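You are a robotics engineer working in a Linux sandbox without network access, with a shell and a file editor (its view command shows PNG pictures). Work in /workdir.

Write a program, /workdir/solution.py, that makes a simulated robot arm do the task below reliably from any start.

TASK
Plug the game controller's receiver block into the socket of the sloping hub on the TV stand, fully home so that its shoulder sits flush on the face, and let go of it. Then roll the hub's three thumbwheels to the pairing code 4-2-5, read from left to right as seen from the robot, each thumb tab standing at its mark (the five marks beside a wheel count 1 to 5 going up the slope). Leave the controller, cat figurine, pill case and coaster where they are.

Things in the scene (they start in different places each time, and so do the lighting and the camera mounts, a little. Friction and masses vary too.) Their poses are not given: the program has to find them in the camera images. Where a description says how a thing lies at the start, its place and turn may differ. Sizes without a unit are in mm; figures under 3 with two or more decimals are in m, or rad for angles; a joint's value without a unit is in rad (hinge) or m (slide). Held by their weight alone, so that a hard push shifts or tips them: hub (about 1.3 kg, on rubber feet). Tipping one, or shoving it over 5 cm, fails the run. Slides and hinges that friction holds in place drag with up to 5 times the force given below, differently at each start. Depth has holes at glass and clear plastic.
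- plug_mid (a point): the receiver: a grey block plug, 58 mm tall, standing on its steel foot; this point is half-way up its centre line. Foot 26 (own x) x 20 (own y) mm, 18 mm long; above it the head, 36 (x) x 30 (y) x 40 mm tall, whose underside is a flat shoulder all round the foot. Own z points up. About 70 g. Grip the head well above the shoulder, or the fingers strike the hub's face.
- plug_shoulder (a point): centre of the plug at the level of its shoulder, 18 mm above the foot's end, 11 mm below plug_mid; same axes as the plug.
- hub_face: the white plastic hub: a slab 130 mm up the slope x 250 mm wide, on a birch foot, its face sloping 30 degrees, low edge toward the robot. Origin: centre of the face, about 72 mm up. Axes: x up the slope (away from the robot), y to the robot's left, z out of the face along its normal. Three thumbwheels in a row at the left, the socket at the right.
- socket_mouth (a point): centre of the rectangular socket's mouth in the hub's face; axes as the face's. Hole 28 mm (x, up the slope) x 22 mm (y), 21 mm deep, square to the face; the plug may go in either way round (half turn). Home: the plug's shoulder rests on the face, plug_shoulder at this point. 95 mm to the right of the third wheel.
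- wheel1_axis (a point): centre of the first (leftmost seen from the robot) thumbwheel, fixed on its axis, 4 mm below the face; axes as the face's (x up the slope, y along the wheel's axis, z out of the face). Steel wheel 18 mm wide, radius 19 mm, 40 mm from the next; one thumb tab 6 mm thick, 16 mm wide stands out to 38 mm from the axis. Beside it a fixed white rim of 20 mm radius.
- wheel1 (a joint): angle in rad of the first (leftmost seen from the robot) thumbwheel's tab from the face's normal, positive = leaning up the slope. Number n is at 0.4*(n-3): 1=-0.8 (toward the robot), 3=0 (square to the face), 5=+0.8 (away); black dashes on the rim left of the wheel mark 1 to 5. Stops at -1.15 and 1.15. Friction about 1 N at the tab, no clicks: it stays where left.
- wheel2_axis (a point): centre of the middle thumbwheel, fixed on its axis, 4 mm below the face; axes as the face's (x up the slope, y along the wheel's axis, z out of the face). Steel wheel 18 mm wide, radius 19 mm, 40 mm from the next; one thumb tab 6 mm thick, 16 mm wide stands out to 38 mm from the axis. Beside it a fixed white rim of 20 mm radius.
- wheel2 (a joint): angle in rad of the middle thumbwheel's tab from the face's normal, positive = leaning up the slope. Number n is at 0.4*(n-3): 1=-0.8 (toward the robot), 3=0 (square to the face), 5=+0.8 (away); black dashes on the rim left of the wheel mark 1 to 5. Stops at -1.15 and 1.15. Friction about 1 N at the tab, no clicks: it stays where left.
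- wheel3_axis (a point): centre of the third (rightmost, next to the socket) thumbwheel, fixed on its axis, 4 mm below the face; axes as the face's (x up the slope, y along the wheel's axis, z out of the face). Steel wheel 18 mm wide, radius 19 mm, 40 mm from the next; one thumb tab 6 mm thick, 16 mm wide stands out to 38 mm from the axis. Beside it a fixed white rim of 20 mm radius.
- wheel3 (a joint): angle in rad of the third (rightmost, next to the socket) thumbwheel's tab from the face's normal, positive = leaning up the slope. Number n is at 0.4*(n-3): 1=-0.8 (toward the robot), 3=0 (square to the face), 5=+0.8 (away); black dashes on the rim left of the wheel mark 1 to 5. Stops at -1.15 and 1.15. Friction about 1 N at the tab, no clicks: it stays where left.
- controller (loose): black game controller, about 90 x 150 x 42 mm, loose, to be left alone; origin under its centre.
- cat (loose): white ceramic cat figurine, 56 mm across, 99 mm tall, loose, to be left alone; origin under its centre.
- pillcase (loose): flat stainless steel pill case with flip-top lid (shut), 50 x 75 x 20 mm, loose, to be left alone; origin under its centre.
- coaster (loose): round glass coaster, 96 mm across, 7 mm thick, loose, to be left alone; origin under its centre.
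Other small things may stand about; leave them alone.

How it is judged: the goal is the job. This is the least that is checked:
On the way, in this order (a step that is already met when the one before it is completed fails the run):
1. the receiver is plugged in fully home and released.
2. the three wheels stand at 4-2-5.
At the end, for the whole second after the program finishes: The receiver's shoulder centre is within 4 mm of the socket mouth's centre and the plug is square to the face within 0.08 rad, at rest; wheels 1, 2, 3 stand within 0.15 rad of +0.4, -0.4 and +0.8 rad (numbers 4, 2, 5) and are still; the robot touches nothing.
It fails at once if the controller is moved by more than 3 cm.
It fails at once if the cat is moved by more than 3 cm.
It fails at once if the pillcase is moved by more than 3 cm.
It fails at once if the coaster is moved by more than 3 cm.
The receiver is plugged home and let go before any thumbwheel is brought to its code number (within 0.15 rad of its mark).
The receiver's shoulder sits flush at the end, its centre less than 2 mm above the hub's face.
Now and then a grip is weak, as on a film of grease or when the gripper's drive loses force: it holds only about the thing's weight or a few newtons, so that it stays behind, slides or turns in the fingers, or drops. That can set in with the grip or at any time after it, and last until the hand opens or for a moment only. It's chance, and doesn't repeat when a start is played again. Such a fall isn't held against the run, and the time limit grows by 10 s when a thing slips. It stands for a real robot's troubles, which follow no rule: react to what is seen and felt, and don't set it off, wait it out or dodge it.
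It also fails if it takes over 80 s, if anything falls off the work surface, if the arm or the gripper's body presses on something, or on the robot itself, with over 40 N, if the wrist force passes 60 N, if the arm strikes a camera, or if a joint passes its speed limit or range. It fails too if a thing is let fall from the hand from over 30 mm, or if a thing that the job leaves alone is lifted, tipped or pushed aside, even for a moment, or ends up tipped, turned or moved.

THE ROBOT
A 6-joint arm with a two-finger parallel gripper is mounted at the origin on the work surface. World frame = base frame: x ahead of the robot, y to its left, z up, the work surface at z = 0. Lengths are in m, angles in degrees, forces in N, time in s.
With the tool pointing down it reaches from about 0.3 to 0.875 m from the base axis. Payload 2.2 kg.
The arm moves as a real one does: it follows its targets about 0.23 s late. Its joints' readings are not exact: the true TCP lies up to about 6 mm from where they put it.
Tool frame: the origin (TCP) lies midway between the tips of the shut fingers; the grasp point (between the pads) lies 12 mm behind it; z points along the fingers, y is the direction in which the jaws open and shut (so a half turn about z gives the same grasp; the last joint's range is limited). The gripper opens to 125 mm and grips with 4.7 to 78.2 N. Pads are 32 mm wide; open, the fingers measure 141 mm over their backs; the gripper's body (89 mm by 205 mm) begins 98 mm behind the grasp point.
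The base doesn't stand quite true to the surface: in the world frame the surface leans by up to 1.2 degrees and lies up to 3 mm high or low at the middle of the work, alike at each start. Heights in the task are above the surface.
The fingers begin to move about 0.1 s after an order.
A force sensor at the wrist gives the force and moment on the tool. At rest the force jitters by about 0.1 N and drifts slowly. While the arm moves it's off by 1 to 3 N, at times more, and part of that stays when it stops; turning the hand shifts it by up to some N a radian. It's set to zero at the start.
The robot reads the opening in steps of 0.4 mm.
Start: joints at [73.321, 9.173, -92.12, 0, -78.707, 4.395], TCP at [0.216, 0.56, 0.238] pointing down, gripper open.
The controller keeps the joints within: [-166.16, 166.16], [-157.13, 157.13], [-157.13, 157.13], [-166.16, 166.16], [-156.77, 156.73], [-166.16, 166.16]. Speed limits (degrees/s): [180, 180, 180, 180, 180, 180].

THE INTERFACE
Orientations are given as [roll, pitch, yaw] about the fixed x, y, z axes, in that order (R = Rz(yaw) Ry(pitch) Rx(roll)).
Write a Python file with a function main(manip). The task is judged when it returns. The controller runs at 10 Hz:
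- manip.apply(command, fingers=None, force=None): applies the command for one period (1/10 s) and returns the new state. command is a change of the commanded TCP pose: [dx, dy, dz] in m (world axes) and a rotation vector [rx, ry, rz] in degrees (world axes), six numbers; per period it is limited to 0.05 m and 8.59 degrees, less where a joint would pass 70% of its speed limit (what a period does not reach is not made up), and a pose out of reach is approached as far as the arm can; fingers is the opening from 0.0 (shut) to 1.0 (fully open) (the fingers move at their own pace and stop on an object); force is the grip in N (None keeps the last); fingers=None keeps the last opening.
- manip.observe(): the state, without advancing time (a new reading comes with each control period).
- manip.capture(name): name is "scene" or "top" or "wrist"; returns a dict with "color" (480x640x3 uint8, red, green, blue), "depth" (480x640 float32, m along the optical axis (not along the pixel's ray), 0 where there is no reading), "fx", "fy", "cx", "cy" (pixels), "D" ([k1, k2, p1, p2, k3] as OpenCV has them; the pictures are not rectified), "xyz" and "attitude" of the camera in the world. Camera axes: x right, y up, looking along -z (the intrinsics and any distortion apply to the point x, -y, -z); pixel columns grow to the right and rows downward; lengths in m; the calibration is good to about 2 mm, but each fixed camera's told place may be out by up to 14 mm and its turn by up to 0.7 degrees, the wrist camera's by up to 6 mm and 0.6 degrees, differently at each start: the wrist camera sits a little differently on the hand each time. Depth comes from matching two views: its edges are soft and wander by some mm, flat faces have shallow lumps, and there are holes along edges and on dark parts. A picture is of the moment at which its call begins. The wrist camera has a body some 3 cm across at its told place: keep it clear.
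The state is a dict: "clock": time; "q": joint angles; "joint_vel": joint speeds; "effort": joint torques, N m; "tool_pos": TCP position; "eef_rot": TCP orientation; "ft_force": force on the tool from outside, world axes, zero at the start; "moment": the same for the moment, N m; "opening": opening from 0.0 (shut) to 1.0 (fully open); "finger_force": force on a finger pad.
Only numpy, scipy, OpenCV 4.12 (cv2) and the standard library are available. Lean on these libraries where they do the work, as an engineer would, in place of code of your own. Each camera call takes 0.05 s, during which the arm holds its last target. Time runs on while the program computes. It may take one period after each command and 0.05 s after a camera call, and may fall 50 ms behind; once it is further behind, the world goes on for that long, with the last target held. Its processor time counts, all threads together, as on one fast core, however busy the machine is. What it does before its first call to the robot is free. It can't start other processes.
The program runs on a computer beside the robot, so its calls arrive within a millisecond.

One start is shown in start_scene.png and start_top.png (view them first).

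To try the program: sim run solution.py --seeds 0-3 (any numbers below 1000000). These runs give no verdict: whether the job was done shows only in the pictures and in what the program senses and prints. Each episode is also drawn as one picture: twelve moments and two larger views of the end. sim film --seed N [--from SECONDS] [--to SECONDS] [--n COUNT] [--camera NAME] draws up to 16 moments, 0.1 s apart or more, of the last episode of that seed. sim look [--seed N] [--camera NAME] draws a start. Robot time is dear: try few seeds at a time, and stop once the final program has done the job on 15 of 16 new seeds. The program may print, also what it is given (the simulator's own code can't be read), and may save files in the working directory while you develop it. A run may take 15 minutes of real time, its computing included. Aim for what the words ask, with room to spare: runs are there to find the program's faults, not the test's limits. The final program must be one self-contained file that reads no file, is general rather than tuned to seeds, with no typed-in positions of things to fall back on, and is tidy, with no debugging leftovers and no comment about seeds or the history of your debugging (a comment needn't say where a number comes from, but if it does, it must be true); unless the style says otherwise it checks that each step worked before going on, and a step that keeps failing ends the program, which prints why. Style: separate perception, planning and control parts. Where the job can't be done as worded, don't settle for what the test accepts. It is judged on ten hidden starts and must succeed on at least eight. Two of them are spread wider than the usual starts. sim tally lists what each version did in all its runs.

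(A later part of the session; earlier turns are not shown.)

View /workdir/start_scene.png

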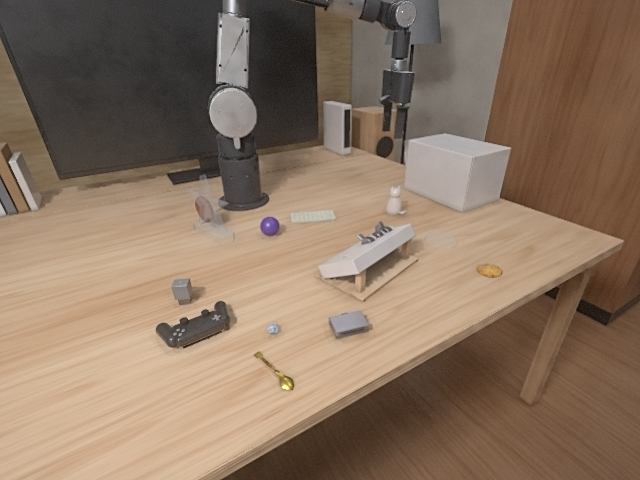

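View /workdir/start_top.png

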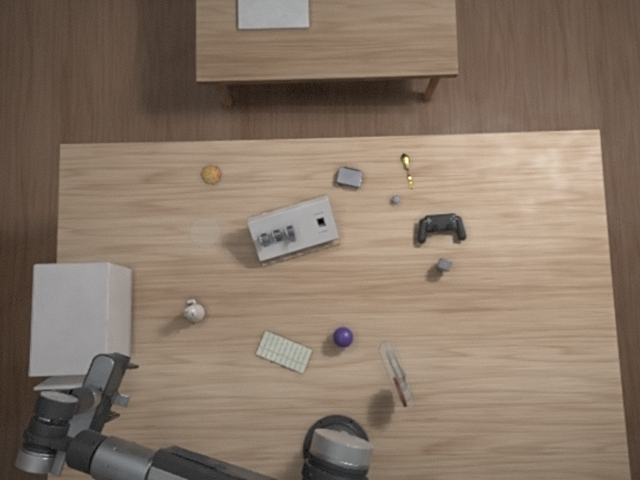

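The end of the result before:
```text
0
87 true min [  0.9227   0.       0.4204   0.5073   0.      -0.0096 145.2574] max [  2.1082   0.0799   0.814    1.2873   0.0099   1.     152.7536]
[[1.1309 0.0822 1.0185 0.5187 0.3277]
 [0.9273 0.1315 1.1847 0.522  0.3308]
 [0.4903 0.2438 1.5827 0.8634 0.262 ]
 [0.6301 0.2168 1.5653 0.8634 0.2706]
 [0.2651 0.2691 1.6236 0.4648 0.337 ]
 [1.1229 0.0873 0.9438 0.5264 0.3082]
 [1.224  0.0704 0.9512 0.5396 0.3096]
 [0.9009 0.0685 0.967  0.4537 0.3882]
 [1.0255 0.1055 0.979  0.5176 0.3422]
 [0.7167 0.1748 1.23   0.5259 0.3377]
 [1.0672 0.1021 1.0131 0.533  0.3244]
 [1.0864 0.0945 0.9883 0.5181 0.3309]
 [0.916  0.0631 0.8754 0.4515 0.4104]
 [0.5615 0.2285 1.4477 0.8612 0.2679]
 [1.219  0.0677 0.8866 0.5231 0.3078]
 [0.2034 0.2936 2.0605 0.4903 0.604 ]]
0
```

```bash
cd /workdir; awk 'length>120{print FNR}' solution.py; sim run solution.py --seeds 200-207 | grep -v 'printed\|drawn'
```

```text
seed 200: ran (42.29 s, 0.29 s of it while the program computed)
  peaks (forces smoothed over 0.04 s; joint_speed as a share of its limit): {'wrist_N': 10.25, 'joint_speed': 0.49}
     20.2 s  plug released, its shoulder 0.0 mm over the face, 0.009 rad off square
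     21.6 s  wheels at -0.86, +0.40, -0.46 rad
     40.9 s  wheels at +0.41, -0.42, +0.82 rad
     40.9 s  done: the plug is home and the wheels show the code
seed 201: ran (40.73 s, 0.23 s of it while the program computed)
  peaks (forces smoothed over 0.04 s; joint_speed as a share of its limit): {'wrist_N': 10.36, 'joint_speed': 0.28}
     19.2 s  plug released, its shoulder -0.0 mm over the face, 0.018 rad off square
     20.7 s  wheels at -0.18, +0.87, -0.28 rad
     39.3 s  wheels at +0.44, -0.43, +0.82 rad
     39.3 s  done: the plug is home and the wheels show the code
seed 202: ran (42.12 s, 0.22 s of it while the program computed)
  peaks (forces smoothed over 0.04 s; joint_speed as a share of its limit): {'wrist_N': 9.07, 'joint_speed': 0.32}
     19.0 s  plug released, its shoulder 0.0 mm over the face, 0.014 rad off square
     20.4 s  wheels at -0.72, +0.83, -0.50 rad
     40.8 s  wheels at +0.38, -0.42, +0.81 rad
     40.8 s  done: the plug is home and the wheels show the code
seed 203: ran (41.54 s, 0.24 s of it while the program computed)
  peaks (forces smoothed over 0.04 s; joint_speed as a share of its limit): {'wrist_N': 11.23, 'joint_speed': 0.43}
     18.8 s  plug released, its shoulder 0.1 mm over the face, 0.007 rad off square
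     20.2 s  wheels at -0.32, +0.82, -0.66 rad
     40.2 s  wheels at +0.40, -0.42, +0.83 rad
     40.2 s  done: the plug is home and the wheels show the code
seed 204: ran (40.22 s, 0.12 s of it while the program computed)
  peaks (forces smoothed over 0.04 s; joint_speed as a share of its limit): {'wrist_N': 5.89, 'joint_speed': 0.28}
     19.3 s  plug released, its shoulder -0.1 mm over the face, 0.015 rad off square
     20.7 s  wheels at -0.11, +0.72, -0.38 rad
     38.9 s  wheels at +0.38, -0.42, +0.80 rad
     38.9 s  done: the plug is home and the wheels show the code
seed 205: ran (39.88 s, 0.08 s of it while the program computed)
  peaks (forces smoothed over 0.04 s; joint_speed as a share of its limit): {'wrist_N': 12.31, 'joint_speed': 0.46}
     18.7 s  plug released, its shoulder -0.2 mm over the face, 0.019 rad off square
     20.2 s  wheels at -0.57, +0.90, +0.20 rad
     38.5 s  wheels at +0.42, -0.43, +0.80 rad
     38.5 s  done: the plug is home and the wheels show the code
seed 206: ran (40.57 s, 0.07 s of it while the program computed)
  peaks (forces smoothed over 0.04 s; joint_speed as a share of its limit): {'wrist_N': 12.32, 'joint_speed': 0.42}
     19.6 s  plug released, its shoulder 0.1 mm over the face, 0.016 rad off square
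     21.1 s  wheels at -0.41, +0.80, +0.06 rad
     39.2 s  wheels at +0.43, -0.40, +0.82 rad
     39.2 s  done: the plug is home and the wheels show the code
seed 207: ran (42.78 s, 0.07 s of it while the program computed)
  peaks (forces smoothed over 0.04 s; joint_speed as a share of its limit): {'wrist_N': 9.1, 'joint_speed': 0.48}
     20.6 s  plug released, its shoulder 0.2 mm over the face, 0.018 rad off square
     22.1 s  wheels at -0.40, +0.89, -0.32 rad
     41.4 s  wheels at +0.46, -0.39, +0.85 rad
     41.4 s  done: the plug is home and the wheels show the code
8 run
```

```bash
cd /workdir; sim run solution.py --seeds 208-215 | grep -v 'printed\|drawn'; python3 -c "
import cv2,glob,numpy as np
I=[cv2.imread(sorted(glob.glob('pics/film_*_%d.png'%s))[-1]) for s in range(200,216)]
w=[cv2.resize(i[715:985,100:600],(480,259)) for i in I]
cv2.imwrite('m.png',np.vstack([np.hstack(w[k:k+4]) for k in range(0,16,4)]))"
```

View /workdir/m.png

```text
seed 208: ran (40.18 s, 0.18 s of it while the program computed)
  peaks (forces smoothed over 0.04 s; joint_speed as a share of its limit): {'wrist_N': 10.56, 'joint_speed': 0.34}
     19.4 s  plug released, its shoulder -0.0 mm over the face, 0.016 rad off square
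     20.9 s  wheels at -0.66, +0.26, -0.15 rad
     38.8 s  wheels at +0.43, -0.41, +0.80 rad
     38.8 s  done: the plug is home and the wheels show the code
seed 209: ran (38.27 s, 0.07 s of it while the program computed)
  peaks (forces smoothed over 0.04 s; joint_speed as a share of its limit): {'wrist_N': 10.13, 'joint_speed': 0.47}
     17.8 s  plug released, its shoulder 0.0 mm over the face, 0.001 rad off square
     19.3 s  wheels at -0.80, +0.40, +0.14 rad
     36.9 s  wheels at +0.41, -0.44, +0.82 rad
     36.9 s  done: the plug is home and the wheels show the code
seed 210: ran (42.1 s)
  peaks (forces smoothed over 0.04 s; joint_speed as a share of its limit): {'wrist_N': 10.68, 'joint_speed': 0.37}
     20.1 s  plug released, its shoulder 0.2 mm over the face, 0.005 rad off square
     21.6 s  wheels at -0.24, +0.59, -0.53 rad
     40.8 s  wheels at +0.43, -0.41, +0.86 rad
     40.8 s  done: the plug is home and the wheels show the code
seed 211: ran (39.81 s, 0.11 s of it while the program computed)
  peaks (forces smoothed over 0.04 s; joint_speed as a share of its limit): {'wrist_N': 10.42, 'joint_speed': 0.34}
     18.4 s  plug released, its shoulder 0.2 mm over the face, 0.006 rad off square
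     19.8 s  wheels at -0.78, +0.61, -0.07 rad
     38.5 s  wheels at +0.40, -0.45, +0.82 rad
     38.5 s  done: the plug is home and the wheels show the code
seed 212: ran (45.01 s, 0.06 s of it while the program computed)
  peaks (forces smoothed over 0.04 s; joint_speed as a share of its limit): {'wrist_N': 12.01, 'joint_speed': 0.34}
     18.0 s  plug released, its shoulder 0.1 mm over the face, 0.004 rad off square
     19.5 s  wheels at -0.73, +0.71, +0.09 rad
     38.1 s  wheels at +0.34, -0.49, +0.82 rad
     43.7 s  wheels at +0.35, -0.45, +0.81 rad
     43.7 s  done: the plug is home and the wheels show the code
seed 213: ran (47.66 s, 0.06 s of it while the program computed)
  peaks (forces smoothed over 0.04 s; joint_speed as a share of its limit): {'wrist_N': 10.57, 'joint_speed': 0.45}
      8.8 s  the plug slipped out of the fingers
     14.0 s  the plug slipped out of the fingers
     28.1 s  plug released, its shoulder -0.3 mm over the face, 0.004 rad off square
     29.6 s  wheels at -0.65, +0.17, +0.31 rad
     46.3 s  wheels at +0.41, -0.37, +0.81 rad
     46.3 s  done: the plug is home and the wheels show the code
seed 214: ran (39.58 s, 0.08 s of it while the program computed)
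  peaks (forces smoothed over 0.04 s; joint_speed as a share of its limit): {'wrist_N': 15.0, 'joint_speed': 0.45}
     18.4 s  plug released, its shoulder 0.1 mm over the face, 0.004 rad off square
     19.9 s  wheels at -0.52, +0.65, +0.05 rad
     38.2 s  wheels at +0.38, -0.46, +0.80 rad
     38.2 s  done: the plug is home and the wheels show the code
seed 215: ran (39.25 s, 0.05 s of it while the program computed)
  peaks (forces smoothed over 0.04 s; joint_speed as a share of its limit): {'wrist_N': 11.94, 'joint_speed': 0.29}
     18.7 s  plug released, its shoulder 0.1 mm over the face, 0.017 rad off square
     20.1 s  wheels at -0.19, +0.38, -0.50 rad
     37.9 s  wheels at +0.38, -0.44, +0.81 rad
     37.9 s  done: the plug is home and the wheels show the code
8 run
```

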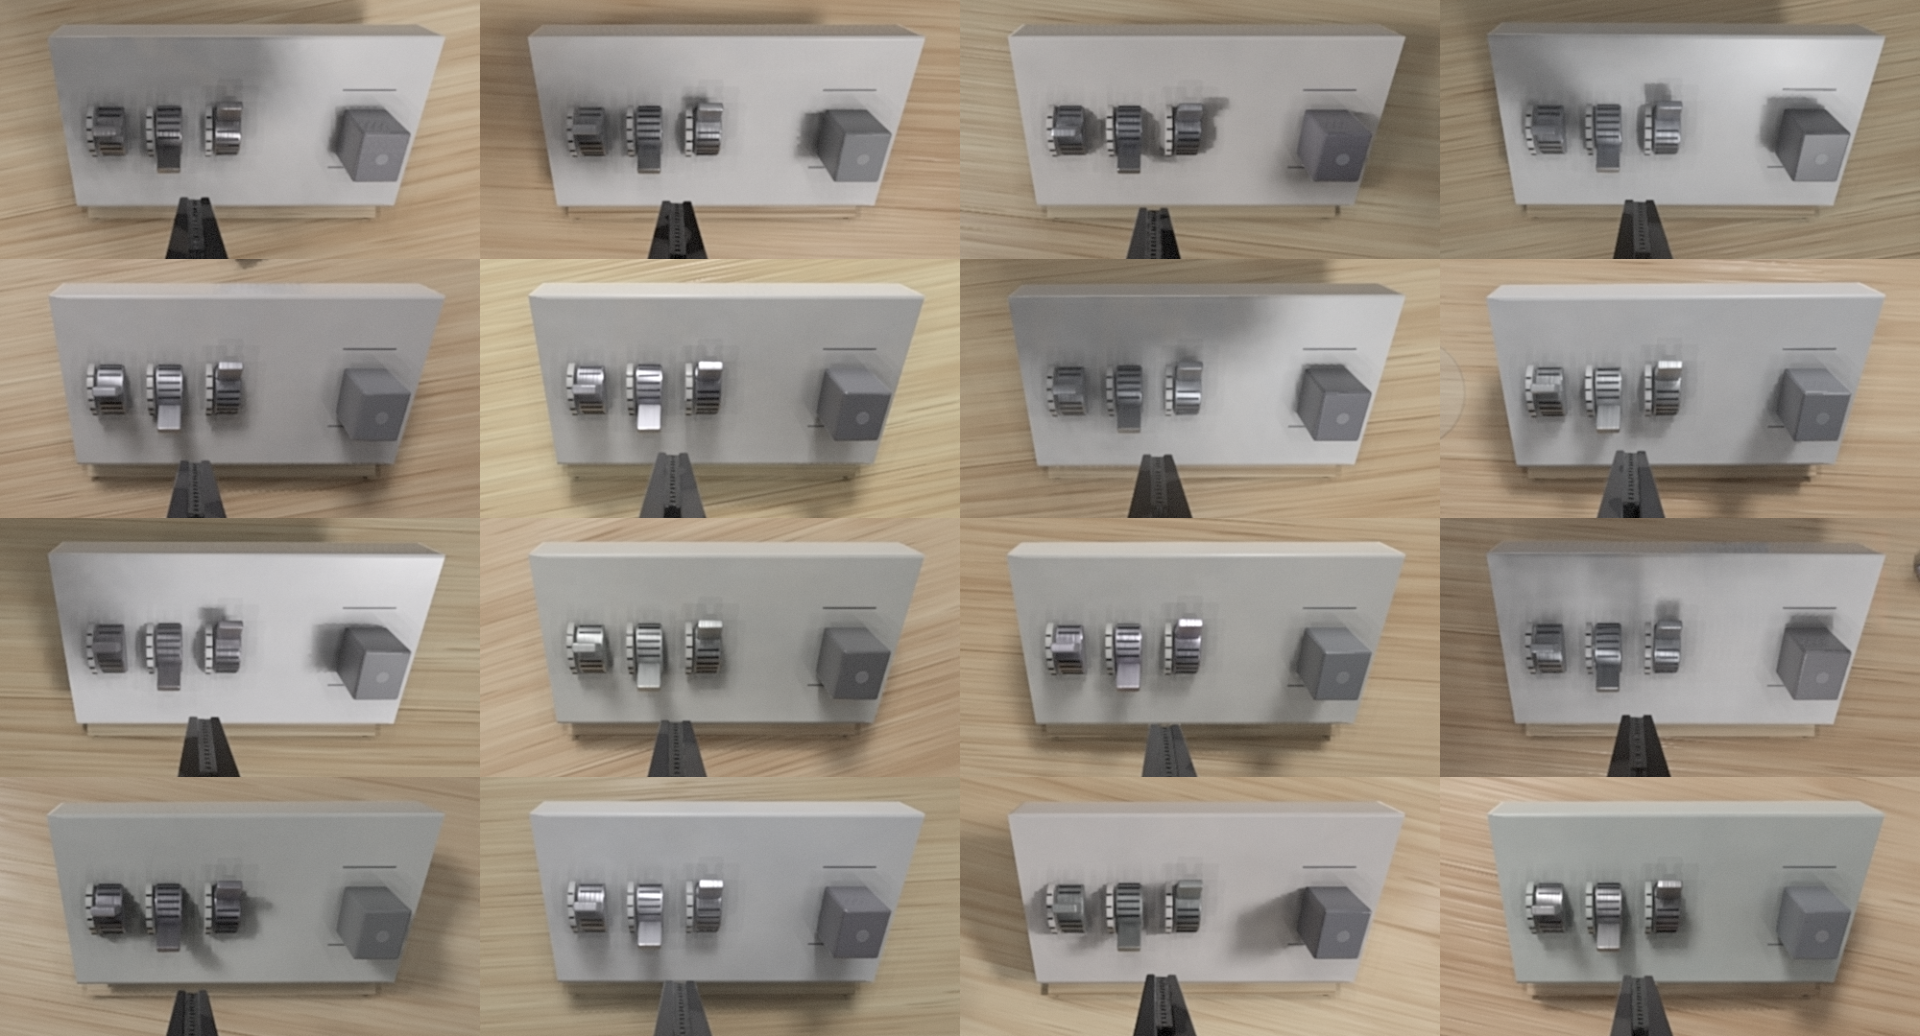

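```bash
cd /workdir; for s in $(seq 200 215); do echo $s $(sim look --seed $s --camera top | awk '{print $2}'); done > looks.txt; python3 -c "
import cv2,glob,numpy as np
o=[]
for l in open('looks.txt'):
    s,p=l.split();a=cv2.resize(cv2.imread(p),(600,450),interpolation=cv2.INTER_AREA);b=cv2.imread(sorted(glob.glob('pics/film_*_%s.png'%s))[-1])[675:,600:]
    g=lambda i:cv2.cvtColor(i,cv2.COLOR_BGR2GRAY)
    o.append(cv2.resize(np.dstack([g(a),g(a),g(b)])[125:400,130:480],(480,377)))
cv2.imwrite('m.png',np.vstack([np.hstack(o[k:k+4]) for k in range(0,16,4)]))"; sim film --seed 213 --from 7.5 --to 20 --n 12 --camera wrist; sim tally | tail -25; grep -n -i 'seed\|debug\|open(' solution.py
```

View /workdir/m.png

```text
picture: /workdir/pics/part_4_213.png
versions 1-3: 10 runs
version 4, dev.py: 1 runs, on seeds 0; peak wrist force 10 N, highest fall 0 mm, largest shift of a thing to be left alone 1 mm
version 5, dev.py: 1 runs, on seeds 0; peak wrist force 21 N, highest fall 0 mm, largest shift of a thing to be left alone 1 mm
version 6, dev.py: 4 runs, on seeds 1-4; peak wrist force 25 N, highest fall 0 mm, largest shift of a thing to be left alone 1 mm
version 7, dev.py: 2 runs, on seeds 5-6; peak wrist force 13 N, highest fall 18 mm, largest shift of a thing to be left alone 0 mm
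version 8, dev.py: 1 runs, on seeds 6; peak wrist force 11 N, highest fall 95 mm, largest shift of a thing to be left alone 0 mm
version 9, dev.py: 1 runs, on seeds 5; peak wrist force 8 N, highest fall 25 mm, largest shift of a thing to be left alone 160 mm
version 10, dev.py: 1 runs, on seeds 7; peak wrist force 16 N, highest fall 13 mm, largest shift of a thing to be left alone 0 mm
version 11, solution.py: 8 runs, on seeds 100-107; peak wrist force 16 N, highest fall 0 mm, largest shift of a thing to be left alone 1 mm
version 12, dev.py: 2 runs, on seeds 105-106; peak wrist force 12 N, highest fall 0 mm, largest shift of a thing to be left alone 1 mm
version 13, dev.py: 1 runs, on seeds 106; peak wrist force 1 N, highest fall 0 mm, largest shift of a thing to be left alone 0 mm
version 14, dev.py: 1 runs, on seeds 106; peak wrist force 1 N, highest fall 0 mm, largest shift of a thing to be left alone 0 mm
version 15, solution.py as it stands: 16 runs, on seeds 200-215; peak wrist force 15 N, highest fall 0 mm, largest shift of a thing to be left alone 1 mm
```

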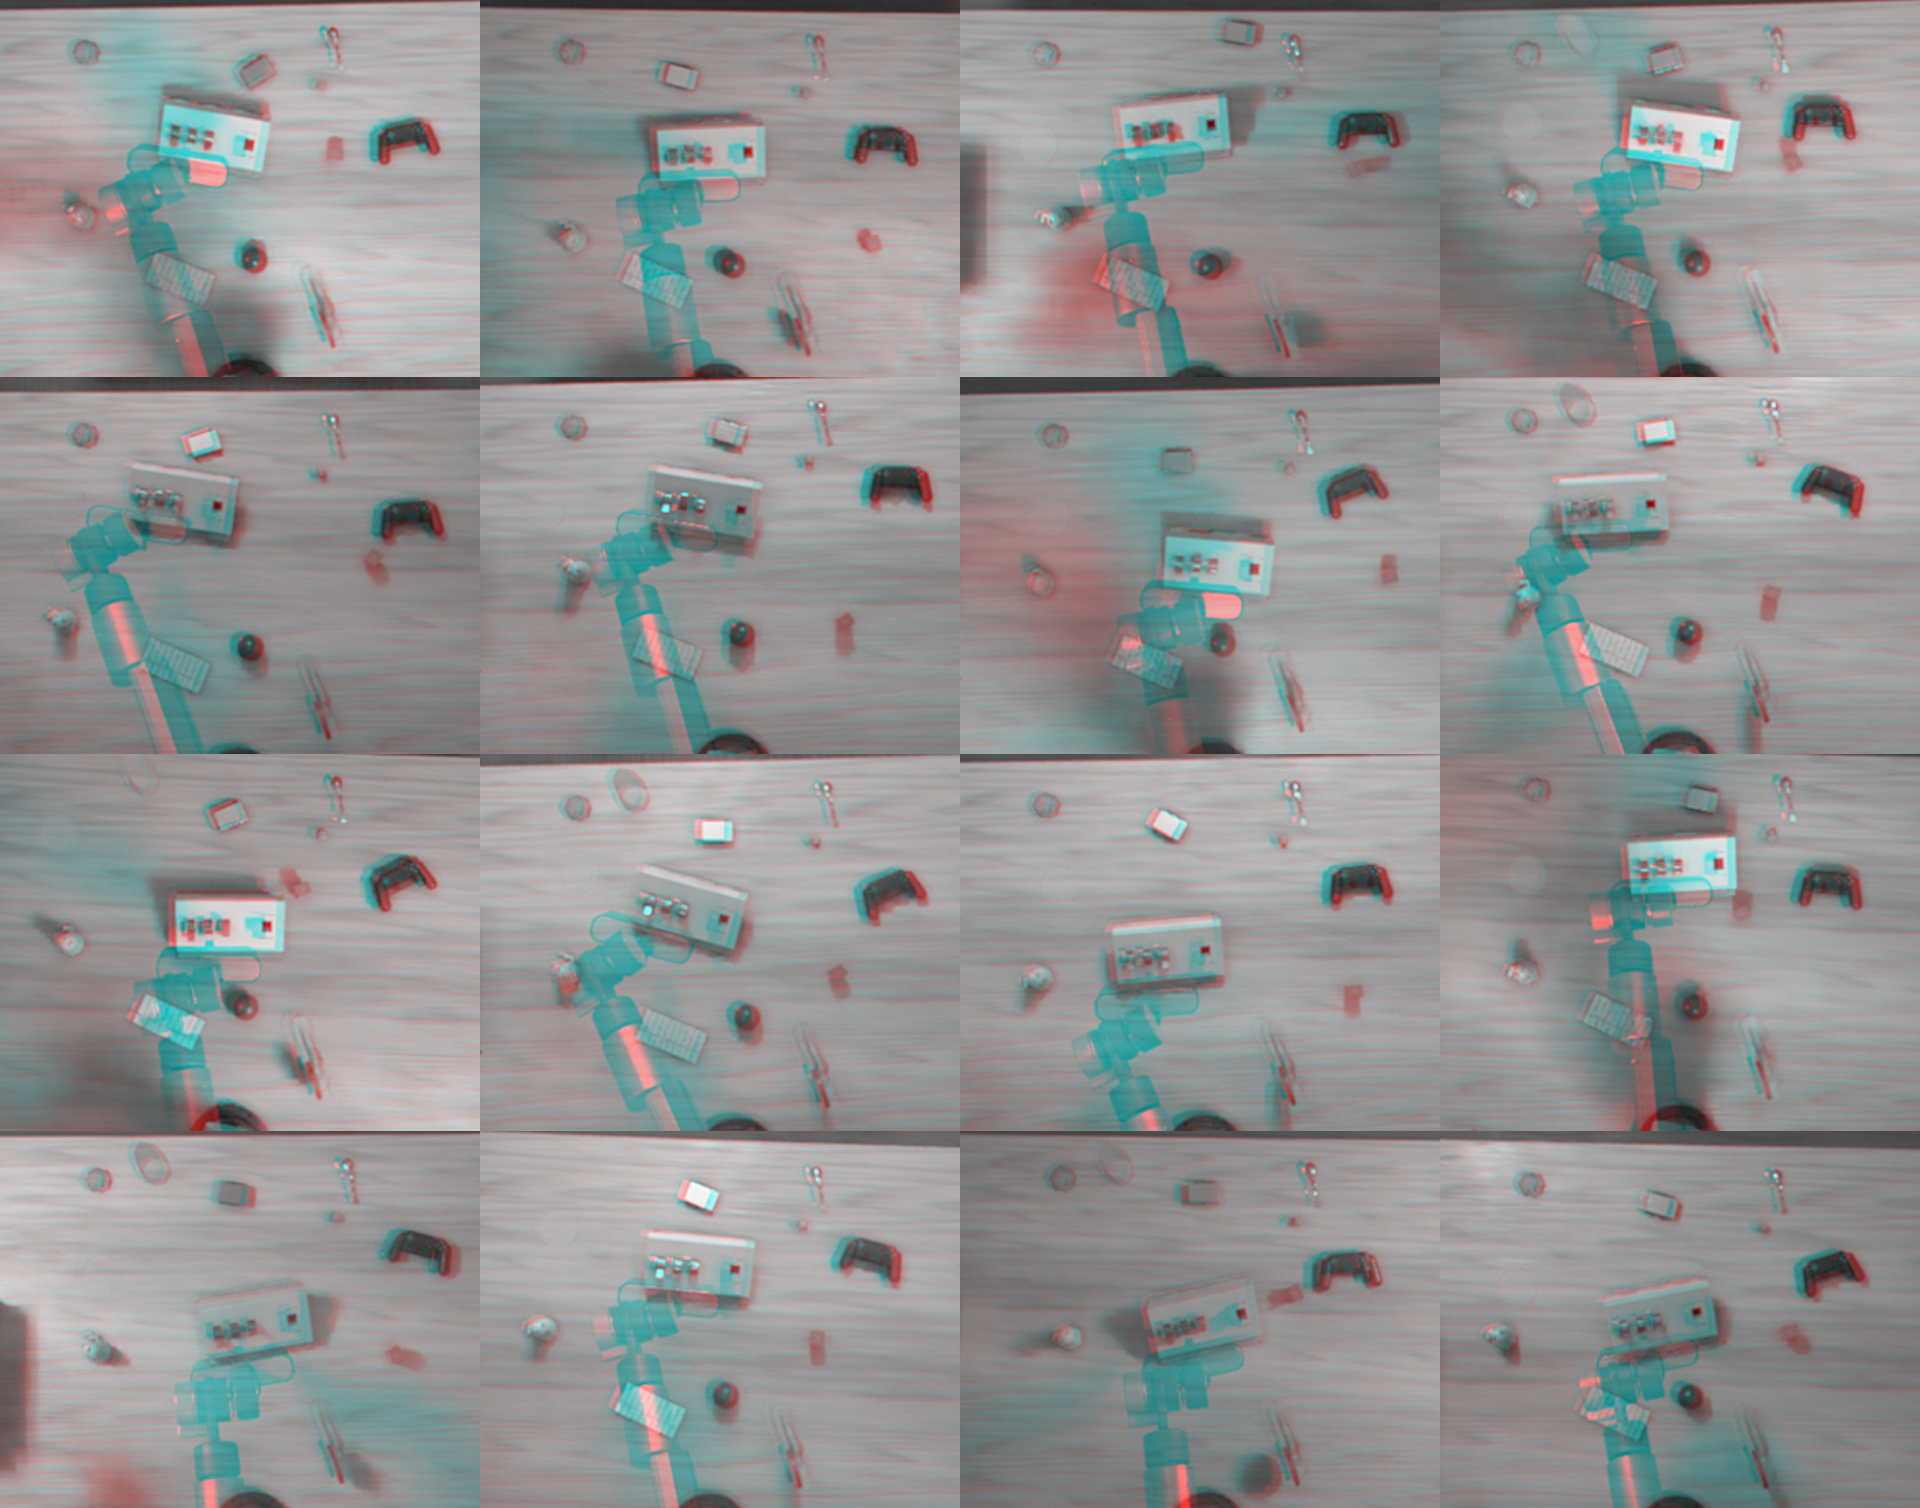

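```bash
cd /workdir; sim film --seed 5 --from 11.8 --to 15.1 --n 12 --camera scene
```

View /workdir/pics/part_5_5.png

View /workdir/pics/part_4_213.png

```text
picture: /workdir/pics/part_5_5.png
```

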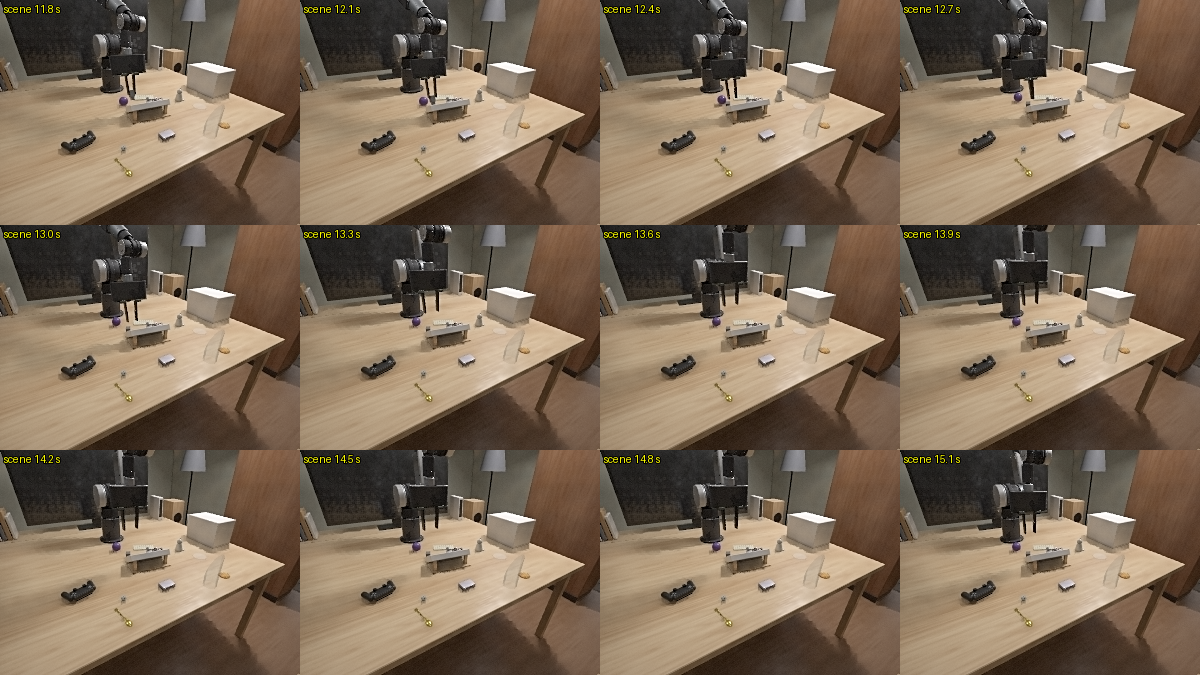

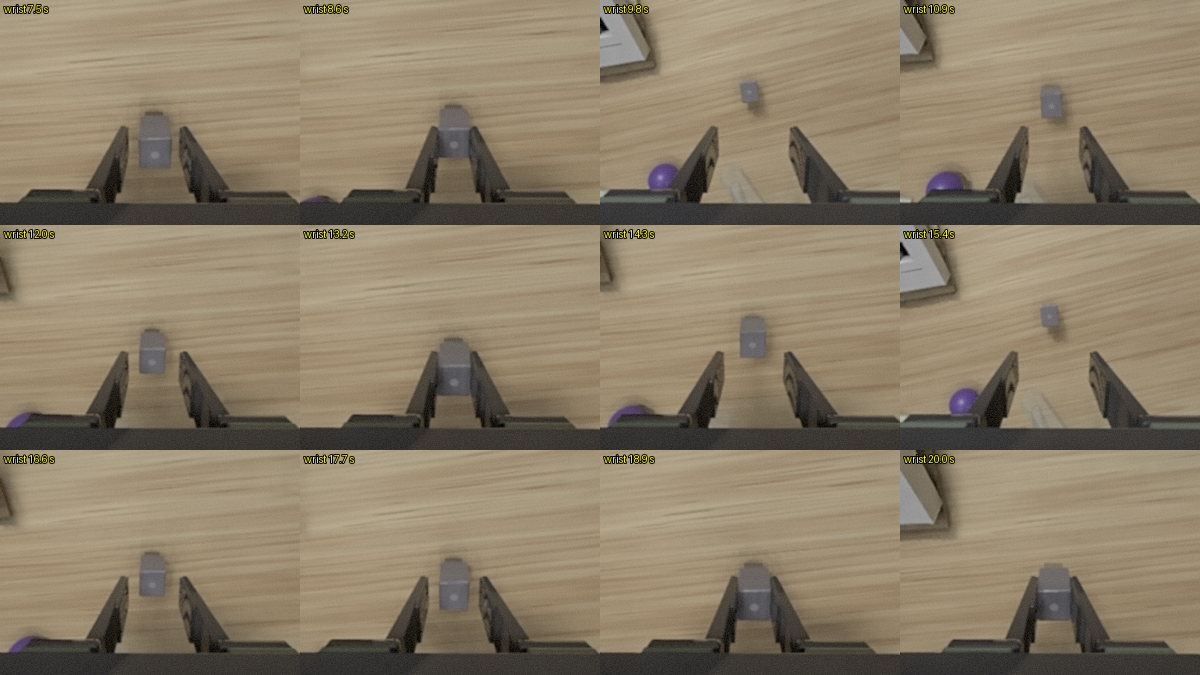

